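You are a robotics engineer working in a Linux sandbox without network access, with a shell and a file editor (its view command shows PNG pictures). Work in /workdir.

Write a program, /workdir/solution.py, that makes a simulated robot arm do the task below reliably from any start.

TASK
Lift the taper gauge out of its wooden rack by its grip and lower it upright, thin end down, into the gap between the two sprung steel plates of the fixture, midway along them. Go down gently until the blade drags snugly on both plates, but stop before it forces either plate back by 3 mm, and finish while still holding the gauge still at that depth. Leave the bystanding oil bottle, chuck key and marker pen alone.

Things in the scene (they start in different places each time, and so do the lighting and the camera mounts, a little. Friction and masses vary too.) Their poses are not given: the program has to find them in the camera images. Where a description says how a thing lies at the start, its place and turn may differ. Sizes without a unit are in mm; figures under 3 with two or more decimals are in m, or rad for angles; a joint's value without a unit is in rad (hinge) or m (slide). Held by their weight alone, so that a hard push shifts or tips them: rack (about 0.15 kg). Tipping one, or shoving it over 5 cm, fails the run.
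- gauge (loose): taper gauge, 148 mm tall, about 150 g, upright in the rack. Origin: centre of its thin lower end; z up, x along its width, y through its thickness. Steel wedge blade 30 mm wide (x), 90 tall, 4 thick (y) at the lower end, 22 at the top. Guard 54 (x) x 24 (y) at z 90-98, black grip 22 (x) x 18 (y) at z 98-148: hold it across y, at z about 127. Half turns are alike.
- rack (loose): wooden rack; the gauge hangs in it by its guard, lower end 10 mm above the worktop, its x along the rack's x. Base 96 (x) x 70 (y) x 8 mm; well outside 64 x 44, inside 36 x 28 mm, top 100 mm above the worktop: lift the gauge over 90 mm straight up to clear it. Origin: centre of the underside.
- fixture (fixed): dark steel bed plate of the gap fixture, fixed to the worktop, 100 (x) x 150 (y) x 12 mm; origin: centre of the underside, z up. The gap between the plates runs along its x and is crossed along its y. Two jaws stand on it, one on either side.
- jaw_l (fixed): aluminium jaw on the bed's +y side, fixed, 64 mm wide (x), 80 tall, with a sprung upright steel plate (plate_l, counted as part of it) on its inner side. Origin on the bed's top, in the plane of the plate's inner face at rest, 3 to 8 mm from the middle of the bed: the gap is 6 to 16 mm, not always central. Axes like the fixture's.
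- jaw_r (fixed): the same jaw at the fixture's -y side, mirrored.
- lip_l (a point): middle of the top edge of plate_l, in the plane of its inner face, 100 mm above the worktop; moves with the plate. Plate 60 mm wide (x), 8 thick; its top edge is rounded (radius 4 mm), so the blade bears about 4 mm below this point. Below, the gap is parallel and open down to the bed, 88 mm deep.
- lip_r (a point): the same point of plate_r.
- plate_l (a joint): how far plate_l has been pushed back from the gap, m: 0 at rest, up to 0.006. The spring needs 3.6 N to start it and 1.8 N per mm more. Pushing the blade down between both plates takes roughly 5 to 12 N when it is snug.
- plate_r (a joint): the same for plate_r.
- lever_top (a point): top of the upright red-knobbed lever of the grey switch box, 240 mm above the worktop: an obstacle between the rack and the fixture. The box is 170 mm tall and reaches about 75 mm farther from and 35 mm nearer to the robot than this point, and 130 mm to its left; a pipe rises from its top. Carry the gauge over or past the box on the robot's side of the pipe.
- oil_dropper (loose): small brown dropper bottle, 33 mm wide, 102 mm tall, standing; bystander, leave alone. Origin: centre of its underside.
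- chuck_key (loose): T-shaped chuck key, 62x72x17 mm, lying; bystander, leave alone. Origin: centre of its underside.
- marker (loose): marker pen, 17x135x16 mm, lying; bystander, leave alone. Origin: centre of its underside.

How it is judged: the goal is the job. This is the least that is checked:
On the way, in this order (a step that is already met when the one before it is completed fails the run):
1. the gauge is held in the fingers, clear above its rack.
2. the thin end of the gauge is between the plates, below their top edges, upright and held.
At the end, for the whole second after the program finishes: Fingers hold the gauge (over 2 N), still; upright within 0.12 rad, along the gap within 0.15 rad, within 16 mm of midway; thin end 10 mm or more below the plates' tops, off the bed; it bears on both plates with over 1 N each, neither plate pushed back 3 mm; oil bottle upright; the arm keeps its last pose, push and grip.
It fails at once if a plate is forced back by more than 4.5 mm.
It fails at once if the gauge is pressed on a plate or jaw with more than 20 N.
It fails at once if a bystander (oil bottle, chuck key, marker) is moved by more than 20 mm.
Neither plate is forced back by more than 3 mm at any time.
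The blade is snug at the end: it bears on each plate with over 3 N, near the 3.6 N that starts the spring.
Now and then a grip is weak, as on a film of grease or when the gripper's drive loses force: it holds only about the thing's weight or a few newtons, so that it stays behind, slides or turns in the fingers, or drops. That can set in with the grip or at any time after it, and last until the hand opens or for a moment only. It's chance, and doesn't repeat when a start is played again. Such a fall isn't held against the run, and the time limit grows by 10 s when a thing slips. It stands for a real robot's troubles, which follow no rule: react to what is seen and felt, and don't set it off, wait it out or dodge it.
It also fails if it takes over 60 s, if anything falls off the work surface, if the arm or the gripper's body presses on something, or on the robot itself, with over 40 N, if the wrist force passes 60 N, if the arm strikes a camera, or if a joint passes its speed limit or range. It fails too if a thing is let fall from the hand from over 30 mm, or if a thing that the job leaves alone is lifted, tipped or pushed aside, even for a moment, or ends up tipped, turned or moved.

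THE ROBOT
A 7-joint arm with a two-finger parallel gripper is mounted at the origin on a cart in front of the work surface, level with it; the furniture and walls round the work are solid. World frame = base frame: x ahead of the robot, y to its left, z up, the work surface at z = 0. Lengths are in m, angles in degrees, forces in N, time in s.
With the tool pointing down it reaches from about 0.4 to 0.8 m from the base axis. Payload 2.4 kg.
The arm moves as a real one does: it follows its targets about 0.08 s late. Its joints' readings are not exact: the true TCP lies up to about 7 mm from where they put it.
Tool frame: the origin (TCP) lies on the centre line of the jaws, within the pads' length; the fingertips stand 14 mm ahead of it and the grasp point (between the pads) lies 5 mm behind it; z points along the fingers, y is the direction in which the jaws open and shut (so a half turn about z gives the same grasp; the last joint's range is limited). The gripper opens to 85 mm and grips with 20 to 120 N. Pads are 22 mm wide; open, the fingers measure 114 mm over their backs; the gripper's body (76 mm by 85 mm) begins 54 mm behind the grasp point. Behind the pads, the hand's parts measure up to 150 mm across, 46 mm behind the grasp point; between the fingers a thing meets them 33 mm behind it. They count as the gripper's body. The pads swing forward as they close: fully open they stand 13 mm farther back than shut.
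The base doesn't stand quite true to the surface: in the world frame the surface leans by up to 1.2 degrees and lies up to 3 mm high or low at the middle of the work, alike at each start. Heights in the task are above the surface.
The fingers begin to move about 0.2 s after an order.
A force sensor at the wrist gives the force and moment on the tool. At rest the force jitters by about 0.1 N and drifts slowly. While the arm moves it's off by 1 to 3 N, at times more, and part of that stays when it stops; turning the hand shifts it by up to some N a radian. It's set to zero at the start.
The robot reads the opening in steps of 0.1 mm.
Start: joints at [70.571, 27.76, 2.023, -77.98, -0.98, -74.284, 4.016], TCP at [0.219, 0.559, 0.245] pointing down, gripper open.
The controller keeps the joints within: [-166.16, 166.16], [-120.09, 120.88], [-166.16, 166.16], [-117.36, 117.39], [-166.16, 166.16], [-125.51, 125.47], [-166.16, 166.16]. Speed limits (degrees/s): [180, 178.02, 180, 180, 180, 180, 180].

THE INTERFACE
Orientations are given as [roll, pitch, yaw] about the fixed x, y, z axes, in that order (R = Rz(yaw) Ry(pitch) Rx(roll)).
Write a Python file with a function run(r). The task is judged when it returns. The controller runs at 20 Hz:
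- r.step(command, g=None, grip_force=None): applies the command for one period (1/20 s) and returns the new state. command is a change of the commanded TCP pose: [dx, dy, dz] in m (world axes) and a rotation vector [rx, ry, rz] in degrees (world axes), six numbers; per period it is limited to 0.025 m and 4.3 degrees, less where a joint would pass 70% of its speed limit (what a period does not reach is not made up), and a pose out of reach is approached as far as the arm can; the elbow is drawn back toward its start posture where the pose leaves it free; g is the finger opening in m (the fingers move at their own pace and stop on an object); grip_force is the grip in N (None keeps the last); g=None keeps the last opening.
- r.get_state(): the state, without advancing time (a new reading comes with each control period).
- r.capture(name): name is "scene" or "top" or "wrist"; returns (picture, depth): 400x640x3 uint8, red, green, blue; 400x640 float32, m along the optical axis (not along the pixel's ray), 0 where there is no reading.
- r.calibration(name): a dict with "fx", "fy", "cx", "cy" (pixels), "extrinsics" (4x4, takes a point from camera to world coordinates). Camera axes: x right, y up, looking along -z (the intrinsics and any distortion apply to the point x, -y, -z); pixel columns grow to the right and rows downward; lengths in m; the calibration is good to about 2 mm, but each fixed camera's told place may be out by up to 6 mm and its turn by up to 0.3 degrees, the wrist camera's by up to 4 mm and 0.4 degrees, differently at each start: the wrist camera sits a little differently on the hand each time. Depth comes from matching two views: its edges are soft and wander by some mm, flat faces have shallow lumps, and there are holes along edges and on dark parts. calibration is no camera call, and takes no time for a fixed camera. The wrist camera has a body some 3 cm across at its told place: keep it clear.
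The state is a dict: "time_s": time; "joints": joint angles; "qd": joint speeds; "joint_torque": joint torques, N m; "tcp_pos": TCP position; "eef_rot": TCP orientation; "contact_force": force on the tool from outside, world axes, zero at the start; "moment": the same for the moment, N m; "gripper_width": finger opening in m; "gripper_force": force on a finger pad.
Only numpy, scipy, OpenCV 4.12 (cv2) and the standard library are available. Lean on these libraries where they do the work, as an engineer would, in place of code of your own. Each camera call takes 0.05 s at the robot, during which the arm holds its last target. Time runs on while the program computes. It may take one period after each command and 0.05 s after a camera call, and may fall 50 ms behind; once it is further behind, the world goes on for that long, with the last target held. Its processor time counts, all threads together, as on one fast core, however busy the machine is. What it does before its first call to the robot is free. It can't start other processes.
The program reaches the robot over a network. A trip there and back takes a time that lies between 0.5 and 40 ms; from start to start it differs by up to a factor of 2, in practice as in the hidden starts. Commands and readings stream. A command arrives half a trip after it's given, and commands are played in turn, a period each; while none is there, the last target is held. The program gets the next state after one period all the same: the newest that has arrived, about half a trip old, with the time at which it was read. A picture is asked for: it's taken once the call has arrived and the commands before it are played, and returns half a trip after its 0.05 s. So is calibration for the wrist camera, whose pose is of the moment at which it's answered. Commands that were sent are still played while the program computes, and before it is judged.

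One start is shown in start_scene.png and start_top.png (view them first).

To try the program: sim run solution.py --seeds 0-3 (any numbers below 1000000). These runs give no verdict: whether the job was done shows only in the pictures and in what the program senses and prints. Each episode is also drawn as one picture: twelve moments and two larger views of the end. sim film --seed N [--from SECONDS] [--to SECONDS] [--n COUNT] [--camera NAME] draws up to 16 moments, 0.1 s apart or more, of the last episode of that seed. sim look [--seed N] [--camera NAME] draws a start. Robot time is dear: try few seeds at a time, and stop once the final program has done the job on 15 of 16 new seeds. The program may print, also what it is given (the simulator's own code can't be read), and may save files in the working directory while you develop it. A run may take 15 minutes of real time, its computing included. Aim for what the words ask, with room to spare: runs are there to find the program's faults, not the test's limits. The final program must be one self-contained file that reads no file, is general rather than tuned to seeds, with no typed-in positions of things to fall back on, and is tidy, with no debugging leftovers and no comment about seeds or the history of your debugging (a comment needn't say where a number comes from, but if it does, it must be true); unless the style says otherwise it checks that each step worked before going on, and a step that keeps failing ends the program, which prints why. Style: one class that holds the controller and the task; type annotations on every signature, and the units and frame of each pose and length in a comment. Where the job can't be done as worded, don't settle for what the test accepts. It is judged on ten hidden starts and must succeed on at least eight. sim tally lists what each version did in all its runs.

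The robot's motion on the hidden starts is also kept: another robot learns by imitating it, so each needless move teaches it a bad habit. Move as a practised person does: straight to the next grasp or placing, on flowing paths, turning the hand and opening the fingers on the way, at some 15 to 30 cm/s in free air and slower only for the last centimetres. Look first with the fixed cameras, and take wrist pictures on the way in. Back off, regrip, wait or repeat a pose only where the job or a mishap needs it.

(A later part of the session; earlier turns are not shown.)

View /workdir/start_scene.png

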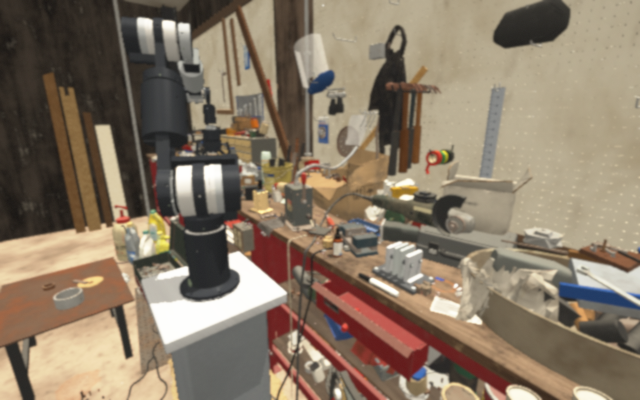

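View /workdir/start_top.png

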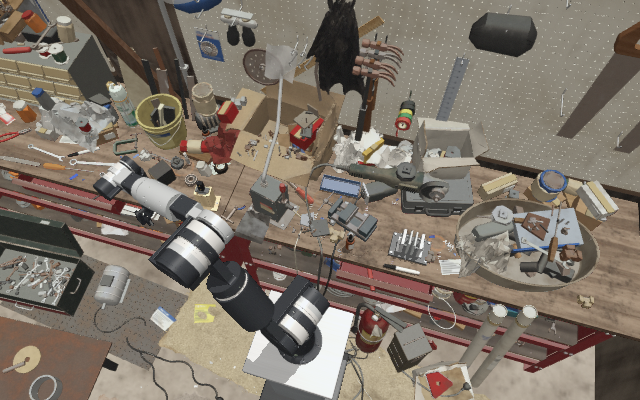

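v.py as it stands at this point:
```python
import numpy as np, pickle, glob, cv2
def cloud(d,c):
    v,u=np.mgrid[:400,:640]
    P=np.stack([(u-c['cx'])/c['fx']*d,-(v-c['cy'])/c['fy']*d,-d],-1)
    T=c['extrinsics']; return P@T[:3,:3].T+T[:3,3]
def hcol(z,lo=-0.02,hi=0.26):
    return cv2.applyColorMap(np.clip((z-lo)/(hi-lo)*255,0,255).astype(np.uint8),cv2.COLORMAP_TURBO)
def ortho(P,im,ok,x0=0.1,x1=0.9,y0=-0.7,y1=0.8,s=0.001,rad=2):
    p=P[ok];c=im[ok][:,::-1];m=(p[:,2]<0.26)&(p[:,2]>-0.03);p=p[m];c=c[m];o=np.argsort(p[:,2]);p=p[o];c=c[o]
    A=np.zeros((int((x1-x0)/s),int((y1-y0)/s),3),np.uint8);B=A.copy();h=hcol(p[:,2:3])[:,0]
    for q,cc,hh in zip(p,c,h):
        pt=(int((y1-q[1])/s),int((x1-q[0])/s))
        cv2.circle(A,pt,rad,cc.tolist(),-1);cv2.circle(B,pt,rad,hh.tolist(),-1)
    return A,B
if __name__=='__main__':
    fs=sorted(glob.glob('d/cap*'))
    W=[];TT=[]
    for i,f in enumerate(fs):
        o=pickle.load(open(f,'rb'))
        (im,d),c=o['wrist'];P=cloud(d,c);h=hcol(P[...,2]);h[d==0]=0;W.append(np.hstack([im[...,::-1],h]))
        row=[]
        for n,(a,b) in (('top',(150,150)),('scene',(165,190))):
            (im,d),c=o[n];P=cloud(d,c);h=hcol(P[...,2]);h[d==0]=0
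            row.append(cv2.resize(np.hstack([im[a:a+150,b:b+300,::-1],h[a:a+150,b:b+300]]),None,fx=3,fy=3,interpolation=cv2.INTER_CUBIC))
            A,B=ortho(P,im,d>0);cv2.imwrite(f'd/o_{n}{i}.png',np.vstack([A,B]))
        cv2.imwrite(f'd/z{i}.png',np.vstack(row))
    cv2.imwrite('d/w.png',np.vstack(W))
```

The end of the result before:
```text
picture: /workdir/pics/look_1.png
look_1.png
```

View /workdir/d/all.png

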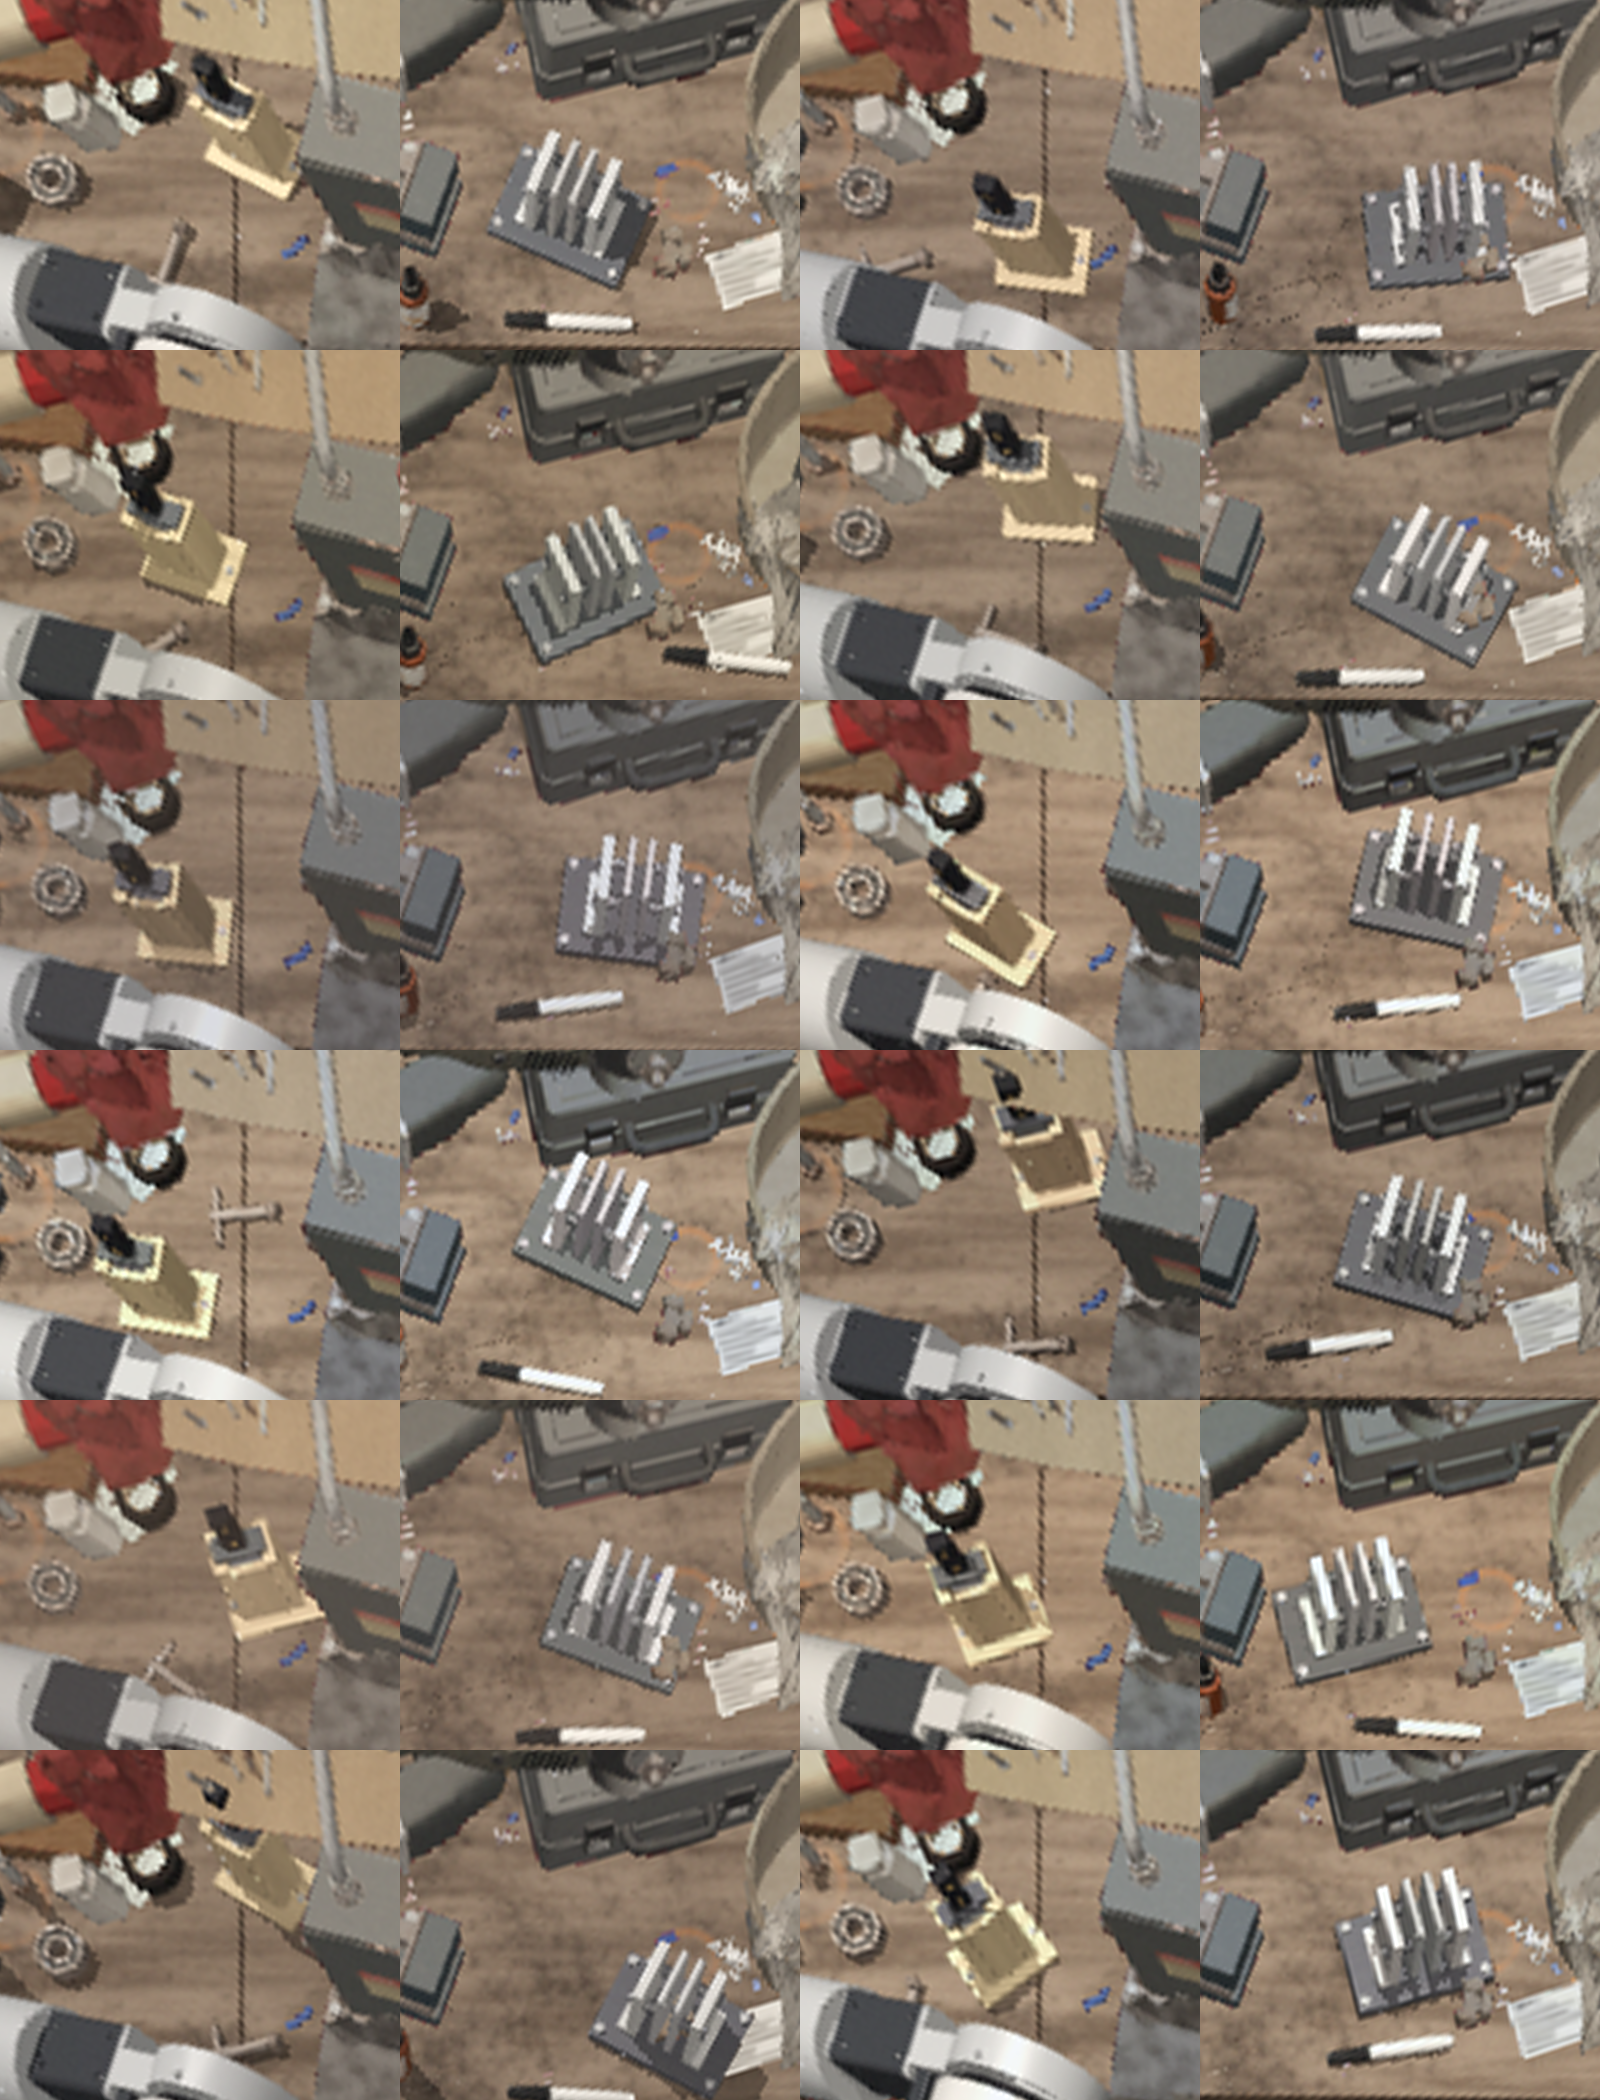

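```bash
cd /workdir; cat > ex1.py <<'E'
import numpy as np, pickle
from scipy.spatial.transform import Rotation as Ro
def run(r):
    s=r.get_state();p=s['tcp_pos'].copy();y=[s['eef_rot'][2]];out=[];log=[]
    def mv(q,yaw,T):
        d=np.array(q)-p;dy=yaw-y[0];n=int(T*20);t=np.linspace(0,1,n+1);u=np.diff(t**3*(10-15*t+6*t*t))
        for k in list(u)+[0]*4:
            p[:]+=d*k;log.append((p.copy(),r.step([*(d*k),0,0,dy*k])))
        y[0]=yaw
    def cap(): out.append((r.capture('wrist'),r.calibration('wrist'),r.get_state()))
    mv([.438,.442,.24],85,1.3);cap()
    mv([.438,.442,.185],85,.6);cap()
    mv([.36,.35,.40],70,1.5);cap()
    mv([.37,.15,.40],50,1.2);cap()
    mv([.455,-.345,.30],3,2.5);cap()
    mv([.455,-.345,.245],3,.6);cap()
    pickle.dump((out,log),open('/workdir/d/ex1.pkl','wb'))
E
sim run ex1.py --seeds 3; cat > v3.py <<'E'
from v import *
from scipy.spatial.transform import Rotation as Ro
np.set_printoptions(precision=4,suppress=True,linewidth=200)
out,log=pickle.load(open('d/ex1.pkl','rb'));W=[]
for (im,d),c,s in out:
    P=cloud(d,c);h=hcol(P[...,2],-.01,.16);h[d==0]=0;W.append(np.hstack([im[...,::-1],h]))
    T=np.eye(4);T[:3,:3]=Ro.from_euler('xyz',s['eef_rot'],degrees=True).as_matrix();T[:3,3]=s['tcp_pos']
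print(np.linalg.inv(T)@c['extrinsics'])
cv2.imwrite('d/w.png',cv2.resize(np.vstack([W[i] for i in (0,1,3,5)]),None,fx=1.25,fy=1.25))
for p,s in log[::4]: print(s['time_s'],p,(s['tcp_pos']-p)*1e3,s['contact_force'].round(2),s['joints'].round())
o=pickle.load(open('d/cap_3685569.pkl','rb'))
for n in ('top','scene'):
  (im,d),c=o[n];P=cloud(d,c)[d>0]
  for z in np.arange(.18,.6,.03):
    m=(abs(P[:,1]-.25)<.12)&(P[:,0]>.38)&(P[:,2]>z)&(P[:,2]<z+.03);q=P[m]
    if len(q):print(n,q[np.argsort(q[:,0])[:2]].ravel())
E
python3 v3.py
```

View /workdir/d/w.png

```text
seed 3: ran (11.02 s)
  peaks (forces smoothed over 0.04 s; joint_speed as a share of its limit): {'wrist_N': 0.99, 'joint_speed': 0.31}
seed 3 drawn, picture: /workdir/pics/film_13_3.png
1 run
[[-0.0008  0.9483  0.3174  0.0813]
 [ 1.      0.0008  0.0001  0.0173]
 [-0.0002  0.3174 -0.9483 -0.1279]
 [ 0.      0.      0.      1.    ]]
0.0333 [0.2186 0.5587 0.2452] [-0.1157  0.0658  0.0074] [ 0.11 -0.02  0.  ] [ 71.  28.   2. -78.  -1. -74.   4.]
0.2333 [0.2299 0.5527 0.2449] [-9.7384  5.4411  0.6047] [-0.62  0.4  -0.45] [ 70.  28.   2. -78.  -1. -74.   3.]
0.4333 [0.2688 0.532  0.244 ] [-26.2864  14.8861   1.4787] [-1.06  0.82 -0.54] [ 68.  27.   2. -78.  -1. -74.  -1.]
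0.6333 [0.3282 0.5004 0.2426] [-35.4811  19.6888   2.2224] [-0.32  0.45  1.37] [ 63.  27.   2. -79.  -1. -74. -10.]
0.8333 [0.3877 0.4688 0.2412] [-32.0377  17.3282   2.3436] [ 0.1   1.59 -1.26] [ 56.  28.   1. -78.  -1. -74. -21.]
1.0333 [0.4265 0.4481 0.2403] [-16.9806   8.5535   1.8588] [ 0.27  0.21 -0.97] [ 50.  30.   2. -76.  -1. -75. -31.]
1.2333 [0.4379 0.4421 0.24  ] [-1.7726  0.3323  1.1538] [ 0.38 -0.19  0.04] [ 47.  31.   2. -74.  -1. -75. -35.]
1.4333 [0.438 0.442 0.24 ] [ 0.1726 -0.1943  0.5945] [-0.    0.09  0.02] [ 47.  31.   2. -74.  -1. -75. -36.]
1.775 [0.438  0.442  0.2343] [-0.0645  0.0396  5.7077] [-0.19 -0.09  0.05] [ 47.  31.   2. -74.  -1. -75. -36.]
1.975 [0.438  0.442  0.2041] [ 0.4743  1.2145 19.7858] [ 0.14 -0.46  0.7 ] [ 47.  31.   2. -75.  -1. -73. -36.]
2.175 [0.438  0.442  0.1853] [-0.7954  0.2151  5.8213] [-0.42  0.32 -1.36] [ 47.  33.   2. -78.  -1. -69. -36.]
2.375 [0.438 0.442 0.185] [-0.0955 -0.1487 -0.9664] [-0.16 -0.02 -0.37] [ 47.  33.   2. -78.  -1. -68. -36.]
2.7083 [0.4373 0.4412 0.1868] [ 0.6338  0.8657 -1.9191] [-0.22 -0.03 -0.39] [ 47.  33.   2. -78.  -1. -68. -36.]
2.9083 [0.4312 0.434  0.2036] [  4.6099   5.3131 -12.0159] [-0.25  0.28 -1.5 ] [ 47.  32.   2. -79.  -1. -69. -35.]
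3.1083 [0.4176 0.4179 0.2412] [  8.3297   9.6498 -22.9039] [-1.13  0.81 -1.17] [ 48.  29.   1. -79.  -1. -71. -34.]
3.3083 [0.399  0.396  0.2925] [ 10.6083  12.3126 -28.4032] [ 0.37 -0.56 -0.3 ] [ 48.  25.   0. -80.  -0. -75. -31.]
3.5083 [0.3804 0.3741 0.3438] [  9.2306  10.6805 -27.123 ] [-0.56  0.33  0.63] [ 49.  20.  -1. -80.   0. -81. -28.]
3.7083 [0.3668 0.358  0.3814] [  6.1053   6.9596 -17.477 ] [0.13 0.15 0.39] [ 49.  15.  -2. -79.   0. -86. -25.]
3.9083 [0.3607 0.3508 0.3982] [ 1.9518  2.1748 -5.5817] [-0.06  0.25  0.57] [ 50.  13.  -2. -77.   0. -89. -23.]
4.1083 [0.36 0.35 0.4 ] [-0.138  -0.0824 -0.2315] [-0.11 -0.05  0.05] [ 50.  13.  -2. -77.   0. -90. -22.]
4.4417 [0.36   0.3499 0.4   ] [-0.4234  0.3202 -0.2885] [-0.2  -0.05 -0.17] [ 50.  13.  -2. -77.   0. -90. -22.]
4.6417 [0.3606 0.3371 0.4   ] [-0.558  11.2885  0.2492] [-0.26  1.1  -0.03] [ 49.  13.  -2. -77.   0. -90. -22.]
4.8417 [0.3628 0.295  0.4   ] [-1.3937 27.0346 -0.1973] [-0.31  1.29 -1.56] [ 48.  11.  -3. -79.   1. -90. -22.]
5.0417 [0.3658 0.2344 0.4   ] [-1.7275 33.7642  0.417 ] [ 0.2   0.36 -0.57] [ 46.   7.  -6. -84.   1. -89. -22.]
5.2417 [0.3685 0.1804 0.4   ] [-1.9142 26.9935  0.7024] [ 0.25 -1.74  0.71] [ 43.   3. -10. -87.   1. -89. -22.]
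5.4417 [0.3698 0.1532 0.4   ] [-0.5802 10.5023  0.4947] [ 0.1  -0.95  0.39] [ 41.   2. -12. -89.   0. -89. -23.]
5.6417 [0.37 0.15 0.4 ] [ 0.2667 -0.1804  0.0347] [ 0.07 -0.49 -0.19] [ 39.   1. -12. -90.   0. -89. -23.]
5.975 [0.37 0.15 0.4 ] [ 0.0582  0.2996 -0.0818] [ 0.13 -0.05 -0.25] [ 39.   1. -12. -90.   0. -89. -23.]
6.175 [0.3707 0.1458 0.3991] [-0.5     3.5695  0.6816] [-0.09  0.   -0.05] [ 38.   1. -11. -90.   0. -89. -23.]
6.375 [0.3737 0.1284 0.3956] [-2.0943 12.7803  2.3222] [-0.25  0.88 -0.6 ] [ 37.   1. -11. -91.   0. -89. -23.]
6.575 [0.3797 0.0934 0.3886] [-3.6024 21.5892  4.3253] [-0.26  0.51  0.27] [ 35.   0. -13. -92.   0. -88. -24.]
6.775 [0.3887 0.0412 0.378 ] [-5.2854 30.0426  6.8225] [0.64 1.14 0.05] [ 31.   0. -16. -93.   0. -87. -27.]
6.975 [ 0.4    -0.0245  0.3647] [-6.6795 36.3753  8.7428] [0.53 0.74 0.05] [ 26.   1. -19. -93.   0. -85. -30.]
7.175 [ 0.4125 -0.0975  0.35  ] [-8.666  39.6634  8.2182] [-0.66 -0.4  -0.69] [ 19.   5. -23. -93.   2. -83. -35.]
7.375 [ 0.425  -0.1705  0.3353] [-8.803  38.8561  8.0939] [-0.11 -0.27 -0.07] [ 10.  10. -26. -90.   4. -81. -40.]
7.575 [ 0.4363 -0.2362  0.322 ] [-8.2767 33.879   6.9004] [ 0.32 -0.08 -0.69] [  0.  16. -26. -86.   7. -80. -43.]
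7.775 [ 0.4453 -0.2884  0.3114] [-8.1597 24.3522  5.3693] [-0.56 -1.89 -0.34] [ -8.  21. -26. -81.   9. -80. -45.]
7.975 [ 0.4513 -0.3234  0.3044] [-6.1596 14.0486  3.2552] [-0.48 -0.51 -0.27] [-15.  25. -24. -77.  10. -80. -45.]
8.175 [ 0.4543 -0.3408  0.3009] [-4.4131  4.8165  1.2746] [-0.01 -1.3  -0.46] [-19.  27. -22. -75.  10. -80. -44.]
8.375 [ 0.455 -0.345  0.3  ] [-1.1828  0.436   0.2715] [-0.03 -0.7  -0.11] [-20.  28. -20. -73.   9. -80. -43.]
8.575 [ 0.455 -0.345  0.3  ] [ 0.6021 -0.0295  0.115 ] [ 0.26 -0.4  -0.21] [-21.  27. -19. -73.   9. -80. -43.]
8.9083 [ 0.455  -0.345   0.2943] [ 0.0222 -0.2474  5.6376] [-0.14 -0.56  0.01] [-22.  27. -18. -74.   8. -80. -42.]
9.1083 [ 0.455  -0.345   0.2641] [ 0.5532 -0.1043 19.8419] [ 0.68 -0.36  0.12] [-23.  27. -16. -76.   7. -78. -42.]
9.3083 [ 0.455  -0.345   0.2453] [-0.596   0.6227  7.0544] [-0.44 -1.01 -0.57] [-24.  28. -15. -79.   7. -74. -42.]
9.5083 [ 0.455 -0.345  0.245] [ 0.0229  0.0438 -0.569 ] [ 0.22 -0.51 -0.16] [-24.  28. -14. -80.   7. -73. -42.]
top [0.4429 0.2305 0.1807 0.4461 0.1938 0.2081]
top [0.4455 0.197  0.2146 0.4456 0.193  0.2163]
top [0.662  0.131  0.2439 0.667  0.1326 0.2433]
top [0.8508 0.3256 0.2722 0.855  0.1715 0.2766]
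top [0.8561 0.1476 0.3279 0.8584 0.1522 0.3186]
top [0.8527 0.1469 0.3586 0.8535 0.1391 0.3495]
top [0.8467 0.1337 0.3896 0.8522 0.1351 0.3732]
top [0.8495 0.1385 0.3905 0.8539 0.1322 0.3984]
top [0.8555 0.1449 0.4433 0.8575 0.176  0.4473]
top [0.8339 0.1313 0.4769 0.8402 0.1369 0.4694]
top [0.815  0.1625 0.5089 0.816  0.1556 0.5099]
top [0.7967 0.1496 0.5381 0.7998 0.147  0.536 ]
top [0.7913 0.148  0.5698 0.7917 0.1516 0.5553]
top [0.7927 0.1484 0.5728 0.7953 0.1422 0.5765]
scene [0.456  0.2008 0.1915 0.4563 0.2012 0.1955]
scene [0.4549 0.1921 0.2263 0.4551 0.1924 0.2221]
scene [0.6479 0.1302 0.2441 0.6579 0.1357 0.2554]
scene [0.8394 0.1505 0.2724 0.8493 0.1537 0.2761]
scene [0.8613 0.3564 0.3245 0.8614 0.1449 0.3274]
scene [0.8531 0.1403 0.3554 0.8586 0.1456 0.3594]
scene [0.8503 0.1409 0.3868 0.8511 0.1408 0.3779]
scene [0.8482 0.1399 0.3958 0.851  0.1373 0.4048]
scene [0.8447 0.1361 0.4486 0.8459 0.1431 0.4485]
scene [0.8239 0.1321 0.4782 0.8259 0.1334 0.4741]
scene [0.8101 0.1635 0.5078 0.8117 0.1711 0.508 ]
scene [0.791  0.1426 0.5397 0.7945 0.1397 0.5357]
scene [0.7933 0.1455 0.5481 0.7938 0.1456 0.5441]
scene [0.8    0.1315 0.5763 0.8001 0.1368 0.5726]
```

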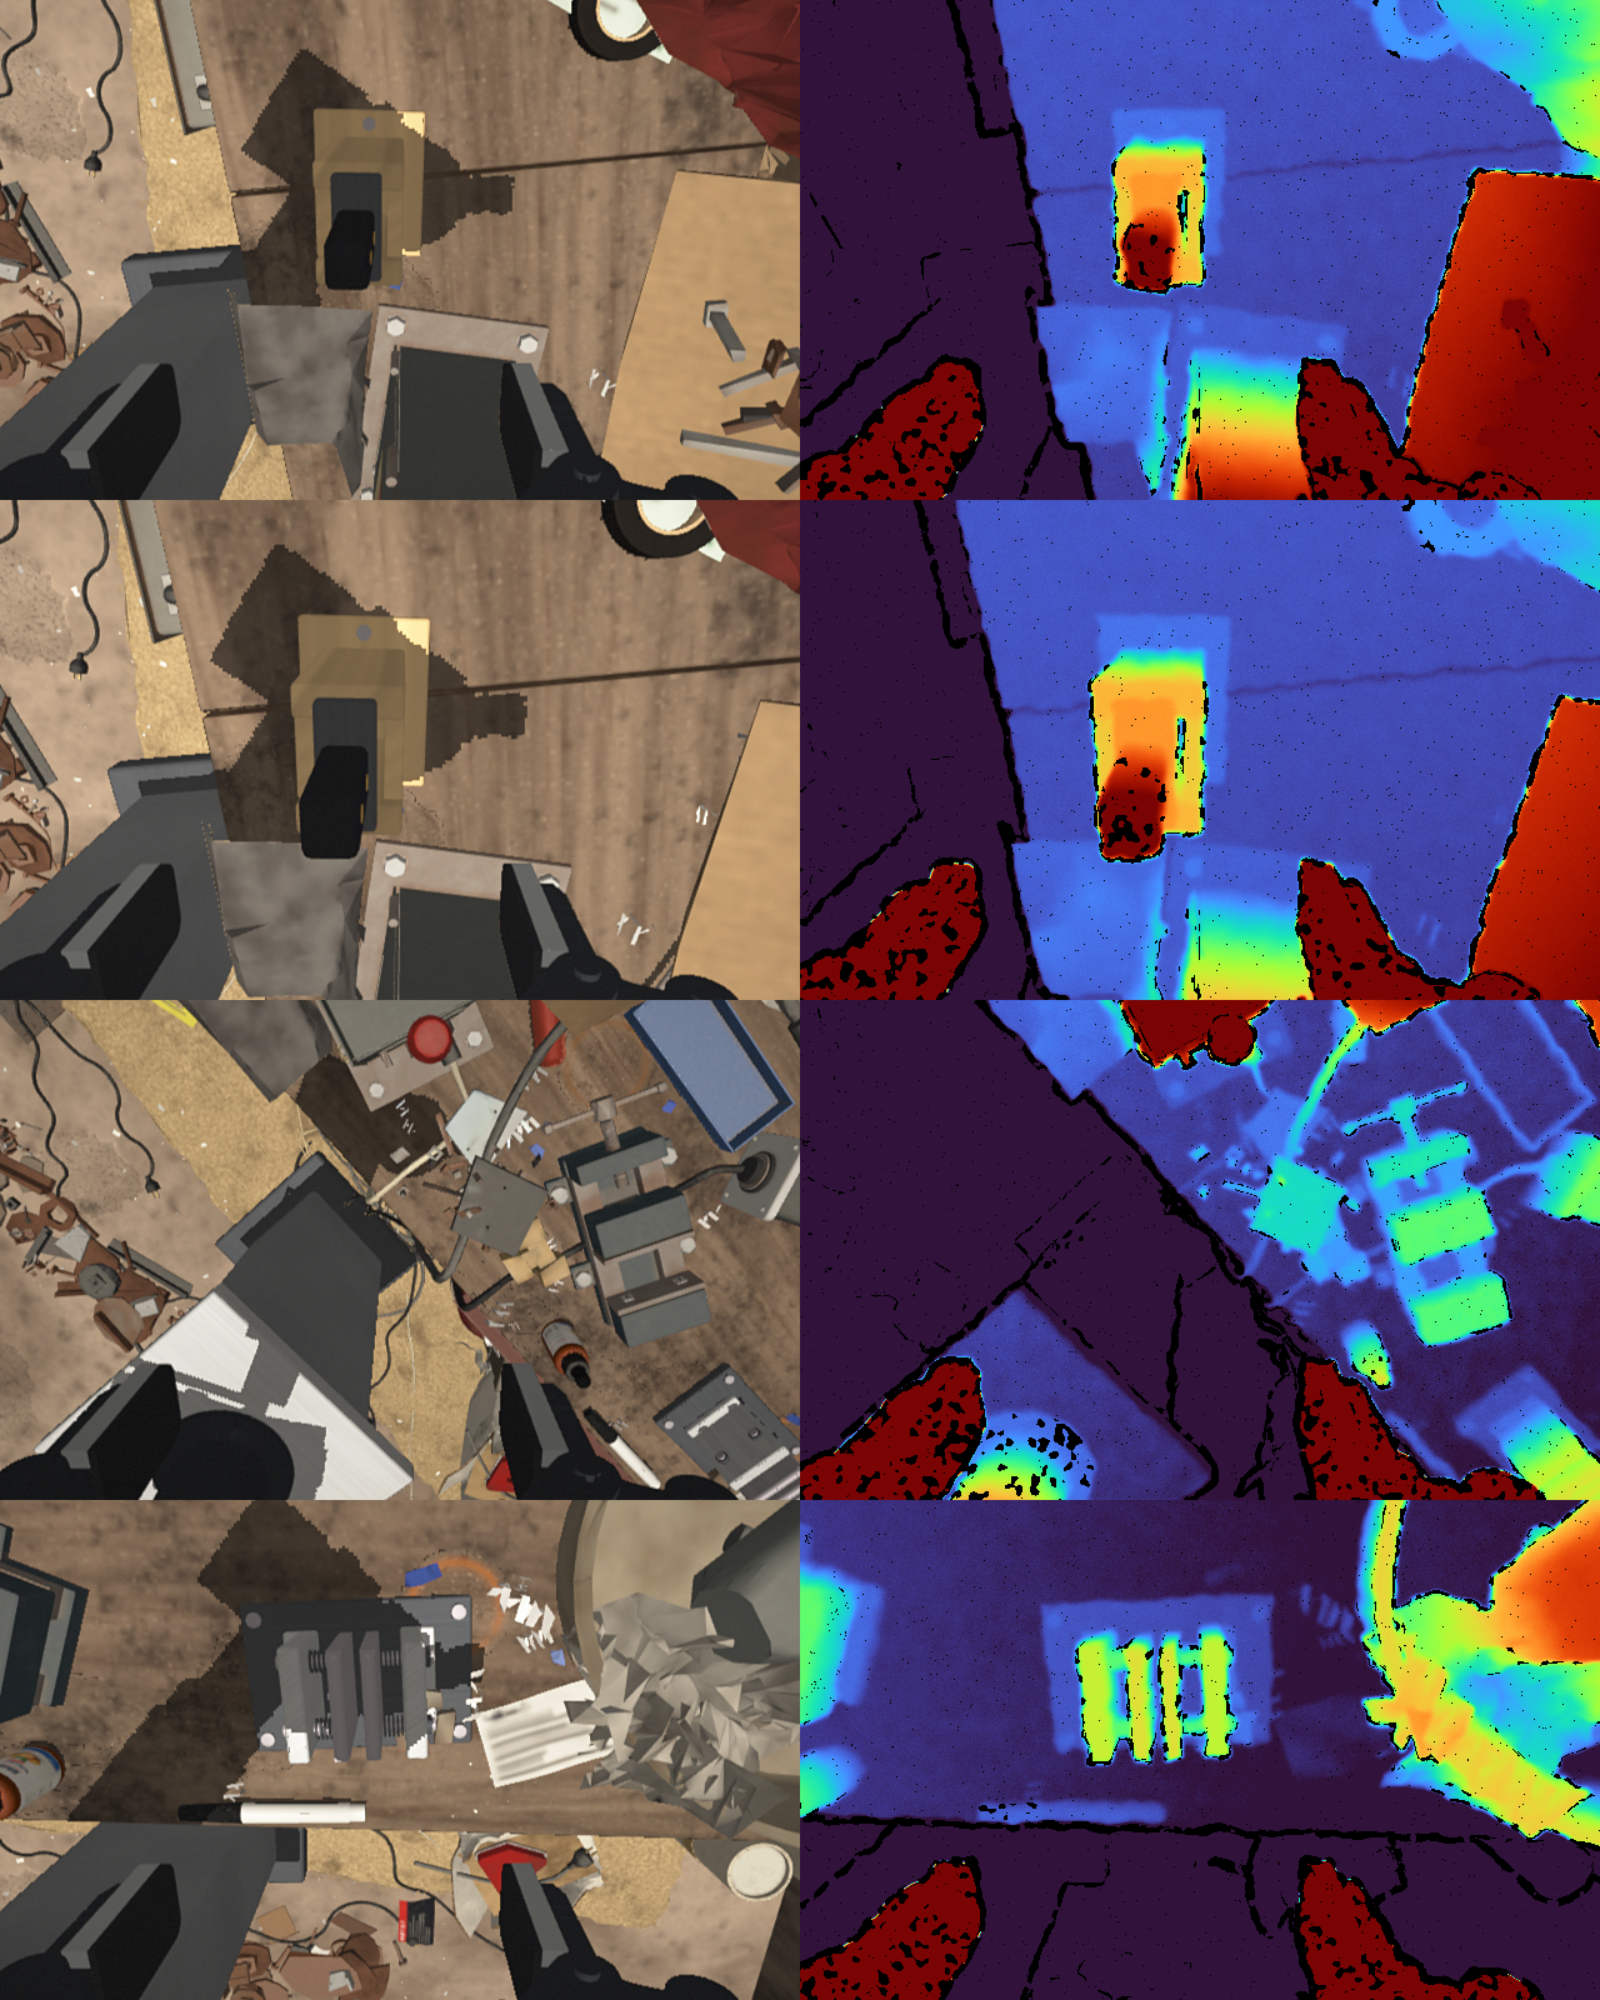

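```bash
cd /workdir; cat > v4.py <<'E'
from v import *
np.set_printoptions(precision=1,suppress=True,linewidth=220)
out,log=pickle.load(open('d/ex1.pkl','rb'));W=[]
for i,(a,b) in ((1,(85,190)),(5,(50,190))):
    (im,d),c,s=out[i]
    P=cloud(d,c);h=hcol(P[...,2],.06,.125);h[d==0]=0
    g=((im[...,::-1]/255.)**.5*255).astype('u1')
    W.append(cv2.resize(np.hstack([g[a:a+210,b:b+200],h[a:a+210,b:b+200]]),None,fx=4,fy=4,interpolation=0))
    if i==5:
        for u in range(215,355): print(u,P[155,u]*1e3 if d[155,u] else '',im[155,u],end=' | ' if u%3 else '\n')
    else:
        for v in range(80,290,4): print(v,P[v,272]*1e3,end=' | ' if v%16 else '\n')
for (im,d),c,s in out:
    P=cloud(d,c)[d>0];q=P[(abs(P[:,2])<.02)&(P[:,0]>.35)];m=np.ones(len(q),bool);A=np.c_[q[:,:2],np.ones(len(q))]
    for t in (8,5,3,2,2,1.5,1.5,1.5): k=np.linalg.lstsq(A[m],q[m,2],rcond=None)[0];m=abs(A@k-q[:,2])<t/1e3
    print('\n',k*1e3,m.mean())
cv2.imwrite('d/w.png',np.vstack(W))
E
python3 v4.py
```

View /workdir/d/w.png

View /workdir/pics/film_13_3.png

```text
80 [425.4 508.2   6.1]
84 [425.  505.6   5. ] | 88 [424.9 503.2   7.3] | 92 [424.9 500.8   9.9] | 96 [425.1 498.5  13.7]
100 [424.7 495.9  13.1] | 104 [424.4 493.4  13.6] | 108 [423.9 490.6  11.7] | 112 [423.6 488.1  12.5]
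116 [423.7 485.8  15.4] | 120 [425.1 484.9  28.8] | 124 [426.3 484.   40.5] | 128 [427.4 483.1  50.6]
132 [428.9 482.9  64. ] | 136 [430.3 482.7  76.6] | 140 [431.7 482.7  88.7] | 144 [433.  482.7  99.6]
148 [433.2 481.4 103.1] | 152 [433.2 479.8 104.7] | 156 [433.1 478.1 105.7] | 160 [433.6 477.3 111. ]
164 [433.8 476.1 113.8] | 168 [433.4 474.  113.1] | 172 [433.1 472.  112.5] | 176 [432.9 470.2 113. ]
180 [432.5 468.  111.9] | 184 [432.3 466.1 112. ] | 188 [432.  464.1 111.8] | 192 [431.9 462.4 112.6]
196 [432.5 462.1 117.9] | 200 [433.  461.8 123.1] | 204 [433.4 461.3 127.3] | 208 [434.2 461.4 133.3]
212 [434.6 461.2 137.8] | 216 [435.3 461.3 143.1] | 220 [435.8 461.3 147.8] | 224 [436.1 460.7 150.6]
228 [436.4 460.3 154. ] | 232 [436.9 460.5 158.4] | 236 [437.4 460.4 162.2] | 240 [437.1 458.7 162. ]
244 [437.  457.5 162.7] | 248 [436.8 455.8 162.6] | 252 [436.4 453.8 161.6] | 256 [436.4 452.6 162.6]
260 [436.2 451.  162.6] | 264 [435.9 449.2 162.2] | 268 [435.7 447.4 162. ] | 272 [435.5 446.  162.4]
276 [435.3 444.1 162.1] | 280 [462.3 521.6 312.2] | 284 [433.  435.4 152.2] | 288 [462.3 521.6 312.2]
215 [ 452.2 -269.1    4.7] [46 47 49] | 216 [ 452.4 -270.1    5.2] [45 45 47]
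217 [ 452.7 -271.3    6.6] [47 48 49] | 218 [ 452.5 -271.8    5.3] [46 47 48] | 219 [ 452.7 -272.9    6.2] [45 45 47]
220 [ 452.8 -273.7    6.3] [45 45 47] | 221 [ 452.8 -274.5    6.1] [45 48 46] | 222 [ 453.8 -276.4   10.5] [45 45 46]
223 [ 455.3 -278.6   16.6] [44 44 45] | 224 [ 457.4 -281.4   25.6] [55 56 56] | 225 [ 461.2 -285.7   41.8] [106 105 100]
226 [ 465.3 -290.3   59.4] [108 107 102] | 227 [ 468.5 -294.    73.4] [107 107 104] | 228 [ 470.3 -296.3   81.1] [107 105 101]
229 [ 470.9 -297.5   83.6] [109 108 104] | 230 [ 471.1 -298.2   84. ] [110 108 105] | 231 [ 471.2 -298.9   84.3] [110 108 104]
232 [ 470.9 -299.4   83.2] [109 108 104] | 233 [ 471.2 -300.2   84.2] [110 107 104] | 234 [ 471.2 -300.9   84.1] [110 108 104]
235 [ 471.3 -301.6   84.5] [111 109 106] | 236 [ 471.5 -302.4   85.1] [110 109 105] | 237 [ 471.6 -303.1   85.3] [110 109 104]
238 [ 471.3 -303.5   84. ] [110 108 104] | 239 [ 471.5 -304.3   84.7] [111 108 105] | 240 [ 471.4 -304.8   83.9] [108 106 101]
241 [ 471.8 -305.8   85.7] [106 105 101] | 242 [ 471.2 -305.9   82.8] [102  99  95] | 243 [ 471.2 -306.6   82.5] [97 95 91]
244 [ 470.9 -307.    81.2] [95 95 91] | 245 [ 470.1 -307.    77.7] [95 94 91] | 246 [ 469.3 -307.1   74.1] [94 92 90]
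247 [ 468.4 -307.    69.6] [95 94 91] | 248 [ 467.2 -306.9   64.5] [96 96 91] | 249 [ 466.1 -306.8   59.4] [96 93 91]
250 [ 464.7 -306.5   53.1] [96 93 90] | 251 [ 463.6 -306.4   47.9] [94 92 90] | 252 [ 462.2 -306.1   41.6] [91 92 88]
253 [ 460.9 -306.    35.8] [93 91 90] | 254 [ 459.2 -305.5   27.8] [93 92 89] | 255 [ 457.9 -305.5   22.2] [94 93 90]
256 [ 456.8 -305.6   17.2] [96 95 91] | 257 [ 455.7 -305.6   12.1] [96 94 90] | 258 [ 455.2 -306.1    9.9] [84 81 81]
259 [ 455.8 -307.3   11.9] [45 46 45] | 260 [ 457.4 -309.1   19.2] [43 42 43] | 261 [ 461.5 -312.3   37. ] [57 57 58]
262  [108 108 109] | 263 [ 470.6 -319.1   76.9] [97 93 93] | 264 [ 473.1 -321.2   87.8] [94 89 89]
265 [ 473.8 -322.2   90.7] [98 91 93] | 266 [ 474.2 -323.1   92.6] [99 93 93] | 267 [ 474.5 -323.9   93.6] [97 92 90]
268 [ 474.  -324.2   91.4] [97 93 92] | 269 [ 474.  -324.9   91.3] [99 94 93] | 270 [ 473.9 -325.4   90.7] [97 91 92]
271 [ 473.9 -326.    90.4] [98 93 92] | 272 [ 473.9 -326.7   90.3] [96 90 90] | 273 [ 473.4 -327.1   87.9] [93 88 88]
274 [ 473.2 -327.6   86.8] [92 87 86] | 275 [ 472.8 -328.1   85. ] [85 81 80] | 276 [ 472.  -328.4   81.3] [84 80 81]
277 [ 471.5 -328.8   78.6] [85 82 81] | 278 [ 470.1 -328.8   72.4] [87 82 81] | 279 [ 469.1 -329.1   67.8] [86 81 80]
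280 [ 467.3 -329.    59.6] [85 81 80] | 281 [ 465.2 -328.9   50.1] [86 82 81] | 282 [ 463.3 -328.9   41.4] [84 81 79]
283 [ 461.  -328.7   31. ] [84 81 80] | 284 [ 458.8 -328.6   20.8] [85 78 79] | 285 [ 457.2 -328.9   13.6] [47 48 49]
286 [ 456.3 -329.3    9.2] [43 45 46] | 287 [ 457.  -330.4   12.1] [44 44 45] | 288 [ 459.5 -332.1   23.2] [46 47 46]
289 [ 464.2 -334.4   44.1] [53 51 53] | 290  [94 89 88] | 291 [ 472.5 -338.4   81. ] [95 89 89]
292 [ 474.1 -339.5   88. ] [97 91 90] | 293 [ 474.4 -340.2   89.2] [98 91 92] | 294 [ 474.8 -341.    90.9] [98 92 91]
295 [ 474.8 -341.6   90.7] [99 93 92] | 296 [ 474.9 -342.3   91.2] [96 93 91] | 297 [ 474.9 -342.9   91. ] [98 94 93]
298 [ 474.5 -343.4   88.9] [99 93 92] | 299 [ 474.1 -344.    87.2] [96 91 90] | 300 [ 472.5 -344.3   79.7] [94 88 89]
301 [ 470.3 -344.5   69.4] [91 84 84] | 302 [ 466.9 -344.6   54.2] [84 81 80] | 303  [86 81 80]
304 [ 460.6 -344.9   25. ] [85 79 79] | 305 [ 458.8 -345.4   16.8] [73 70 69] | 306 [ 457.4 -346.    10.4] [47 46 47]
307 [ 456.7 -346.8    6.7] [41 42 42] | 308 [ 456.1 -347.5    4.1] [44 44 46] | 309 [ 456.3 -348.4    4.7] [45 46 46]
310 [ 456.1 -349.2    3.8] [46 45 47] | 311 [ 455.9 -350.     2.6] [45 46 45] | 312 [ 456.  -350.9    2.5] [44 45 45]
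313  [43 45 45] | 314 [ 456.  -352.6    2.3] [45 46 45] | 315 [ 456.2 -353.4    2.9] [43 45 44]
316 [ 456.3 -354.3    3.2] [43 44 44] | 317 [ 456.2 -355.1    2.4] [43 44 44] | 318 [ 456.6 -356.     4.2] [44 45 45]
319 [ 457.  -356.8    5.9] [44 45 45] | 320 [ 458.1 -357.7   10.5] [42 42 41] | 321 [ 460.8 -358.5   22.7] [48 49 47]
322 [ 465.1 -359.2   42.1] [81 78 76] | 323 [ 468.9 -359.9   59.5] [97 96 92] | 324 [ 471.7 -360.5   72. ] [107 103 100]
325 [ 473.2 -361.1   79.1] [108 108 104] | 326 [ 474.  -361.7   82.3] [110 108 105] | 327 [ 474.2 -362.4   83.1] [109 107 102]
328 [ 474.4 -363.    83.9] [110 108 105] | 329 [ 474.6 -363.7   84.7] [111 110 105] | 330 [ 474.2 -364.4   82.6] [111 109 105]
331 [ 474.1 -365.    82.3] [109 107 103] | 332 [ 474.4 -365.7   83.1] [110 108 105] | 333  [109 108 104]
334 [ 474.2 -367.    82.2] [113 110 107] | 335 [ 474.4 -367.7   82.9] [113 112 107] | 336 [ 474.2 -368.4   81.6] [113 111 107]
337 [ 473.5 -369.2   78.3] [114 112 107] | 338 [ 472.7 -370.    74.5] [111 109 106] | 339 [ 471.  -371.    66.4] [103 103 101]
340 [ 468.9 -372.2   56.8] [118 114 107] | 341 [ 465.9 -373.6   42.5] [176 162 136] | 342  [176 162 136]
343 [ 462.2 -376.    24.9] [172 159 134] | 344 [ 460.6 -377.2   17.7] [173 160 133] | 345 [ 460.  -378.2   14.7] [173 161 135]
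346 [ 459.9 -379.    13.9] [173 160 136] | 347 [ 459.8 -379.9   13.2] [171 161 135] | 348 [ 459.7 -380.8   12.6] [172 161 135]
349 [ 460.2 -381.4   14.6] [174 161 138] | 350 [ 459.9 -382.4   12.9] [171 159 136] | 351 [ 459.8 -383.3   12.2] [173 162 135]
352 [ 459.4 -384.2   10.2] [168 156 132] | 353 [ 458.9 -385.2    7.9] [110 110 109] | 354 [ 458.5 -386.2    5.8] [103 106 106]

 [-6.1 15.2  0.2] 0.7124907001735967

 [-5.6 15.8 -0. ] 0.7582506947953512

 [-5.2 13.6  0.1] 0.47452709759777184

 [-0.5 20.  -2.6] 0.5024998704730325

 [ 3.2 26.4 -1.1] 0.5883591825050353

 [ 3.6 26.6 -0.9] 0.6166735531740939
```

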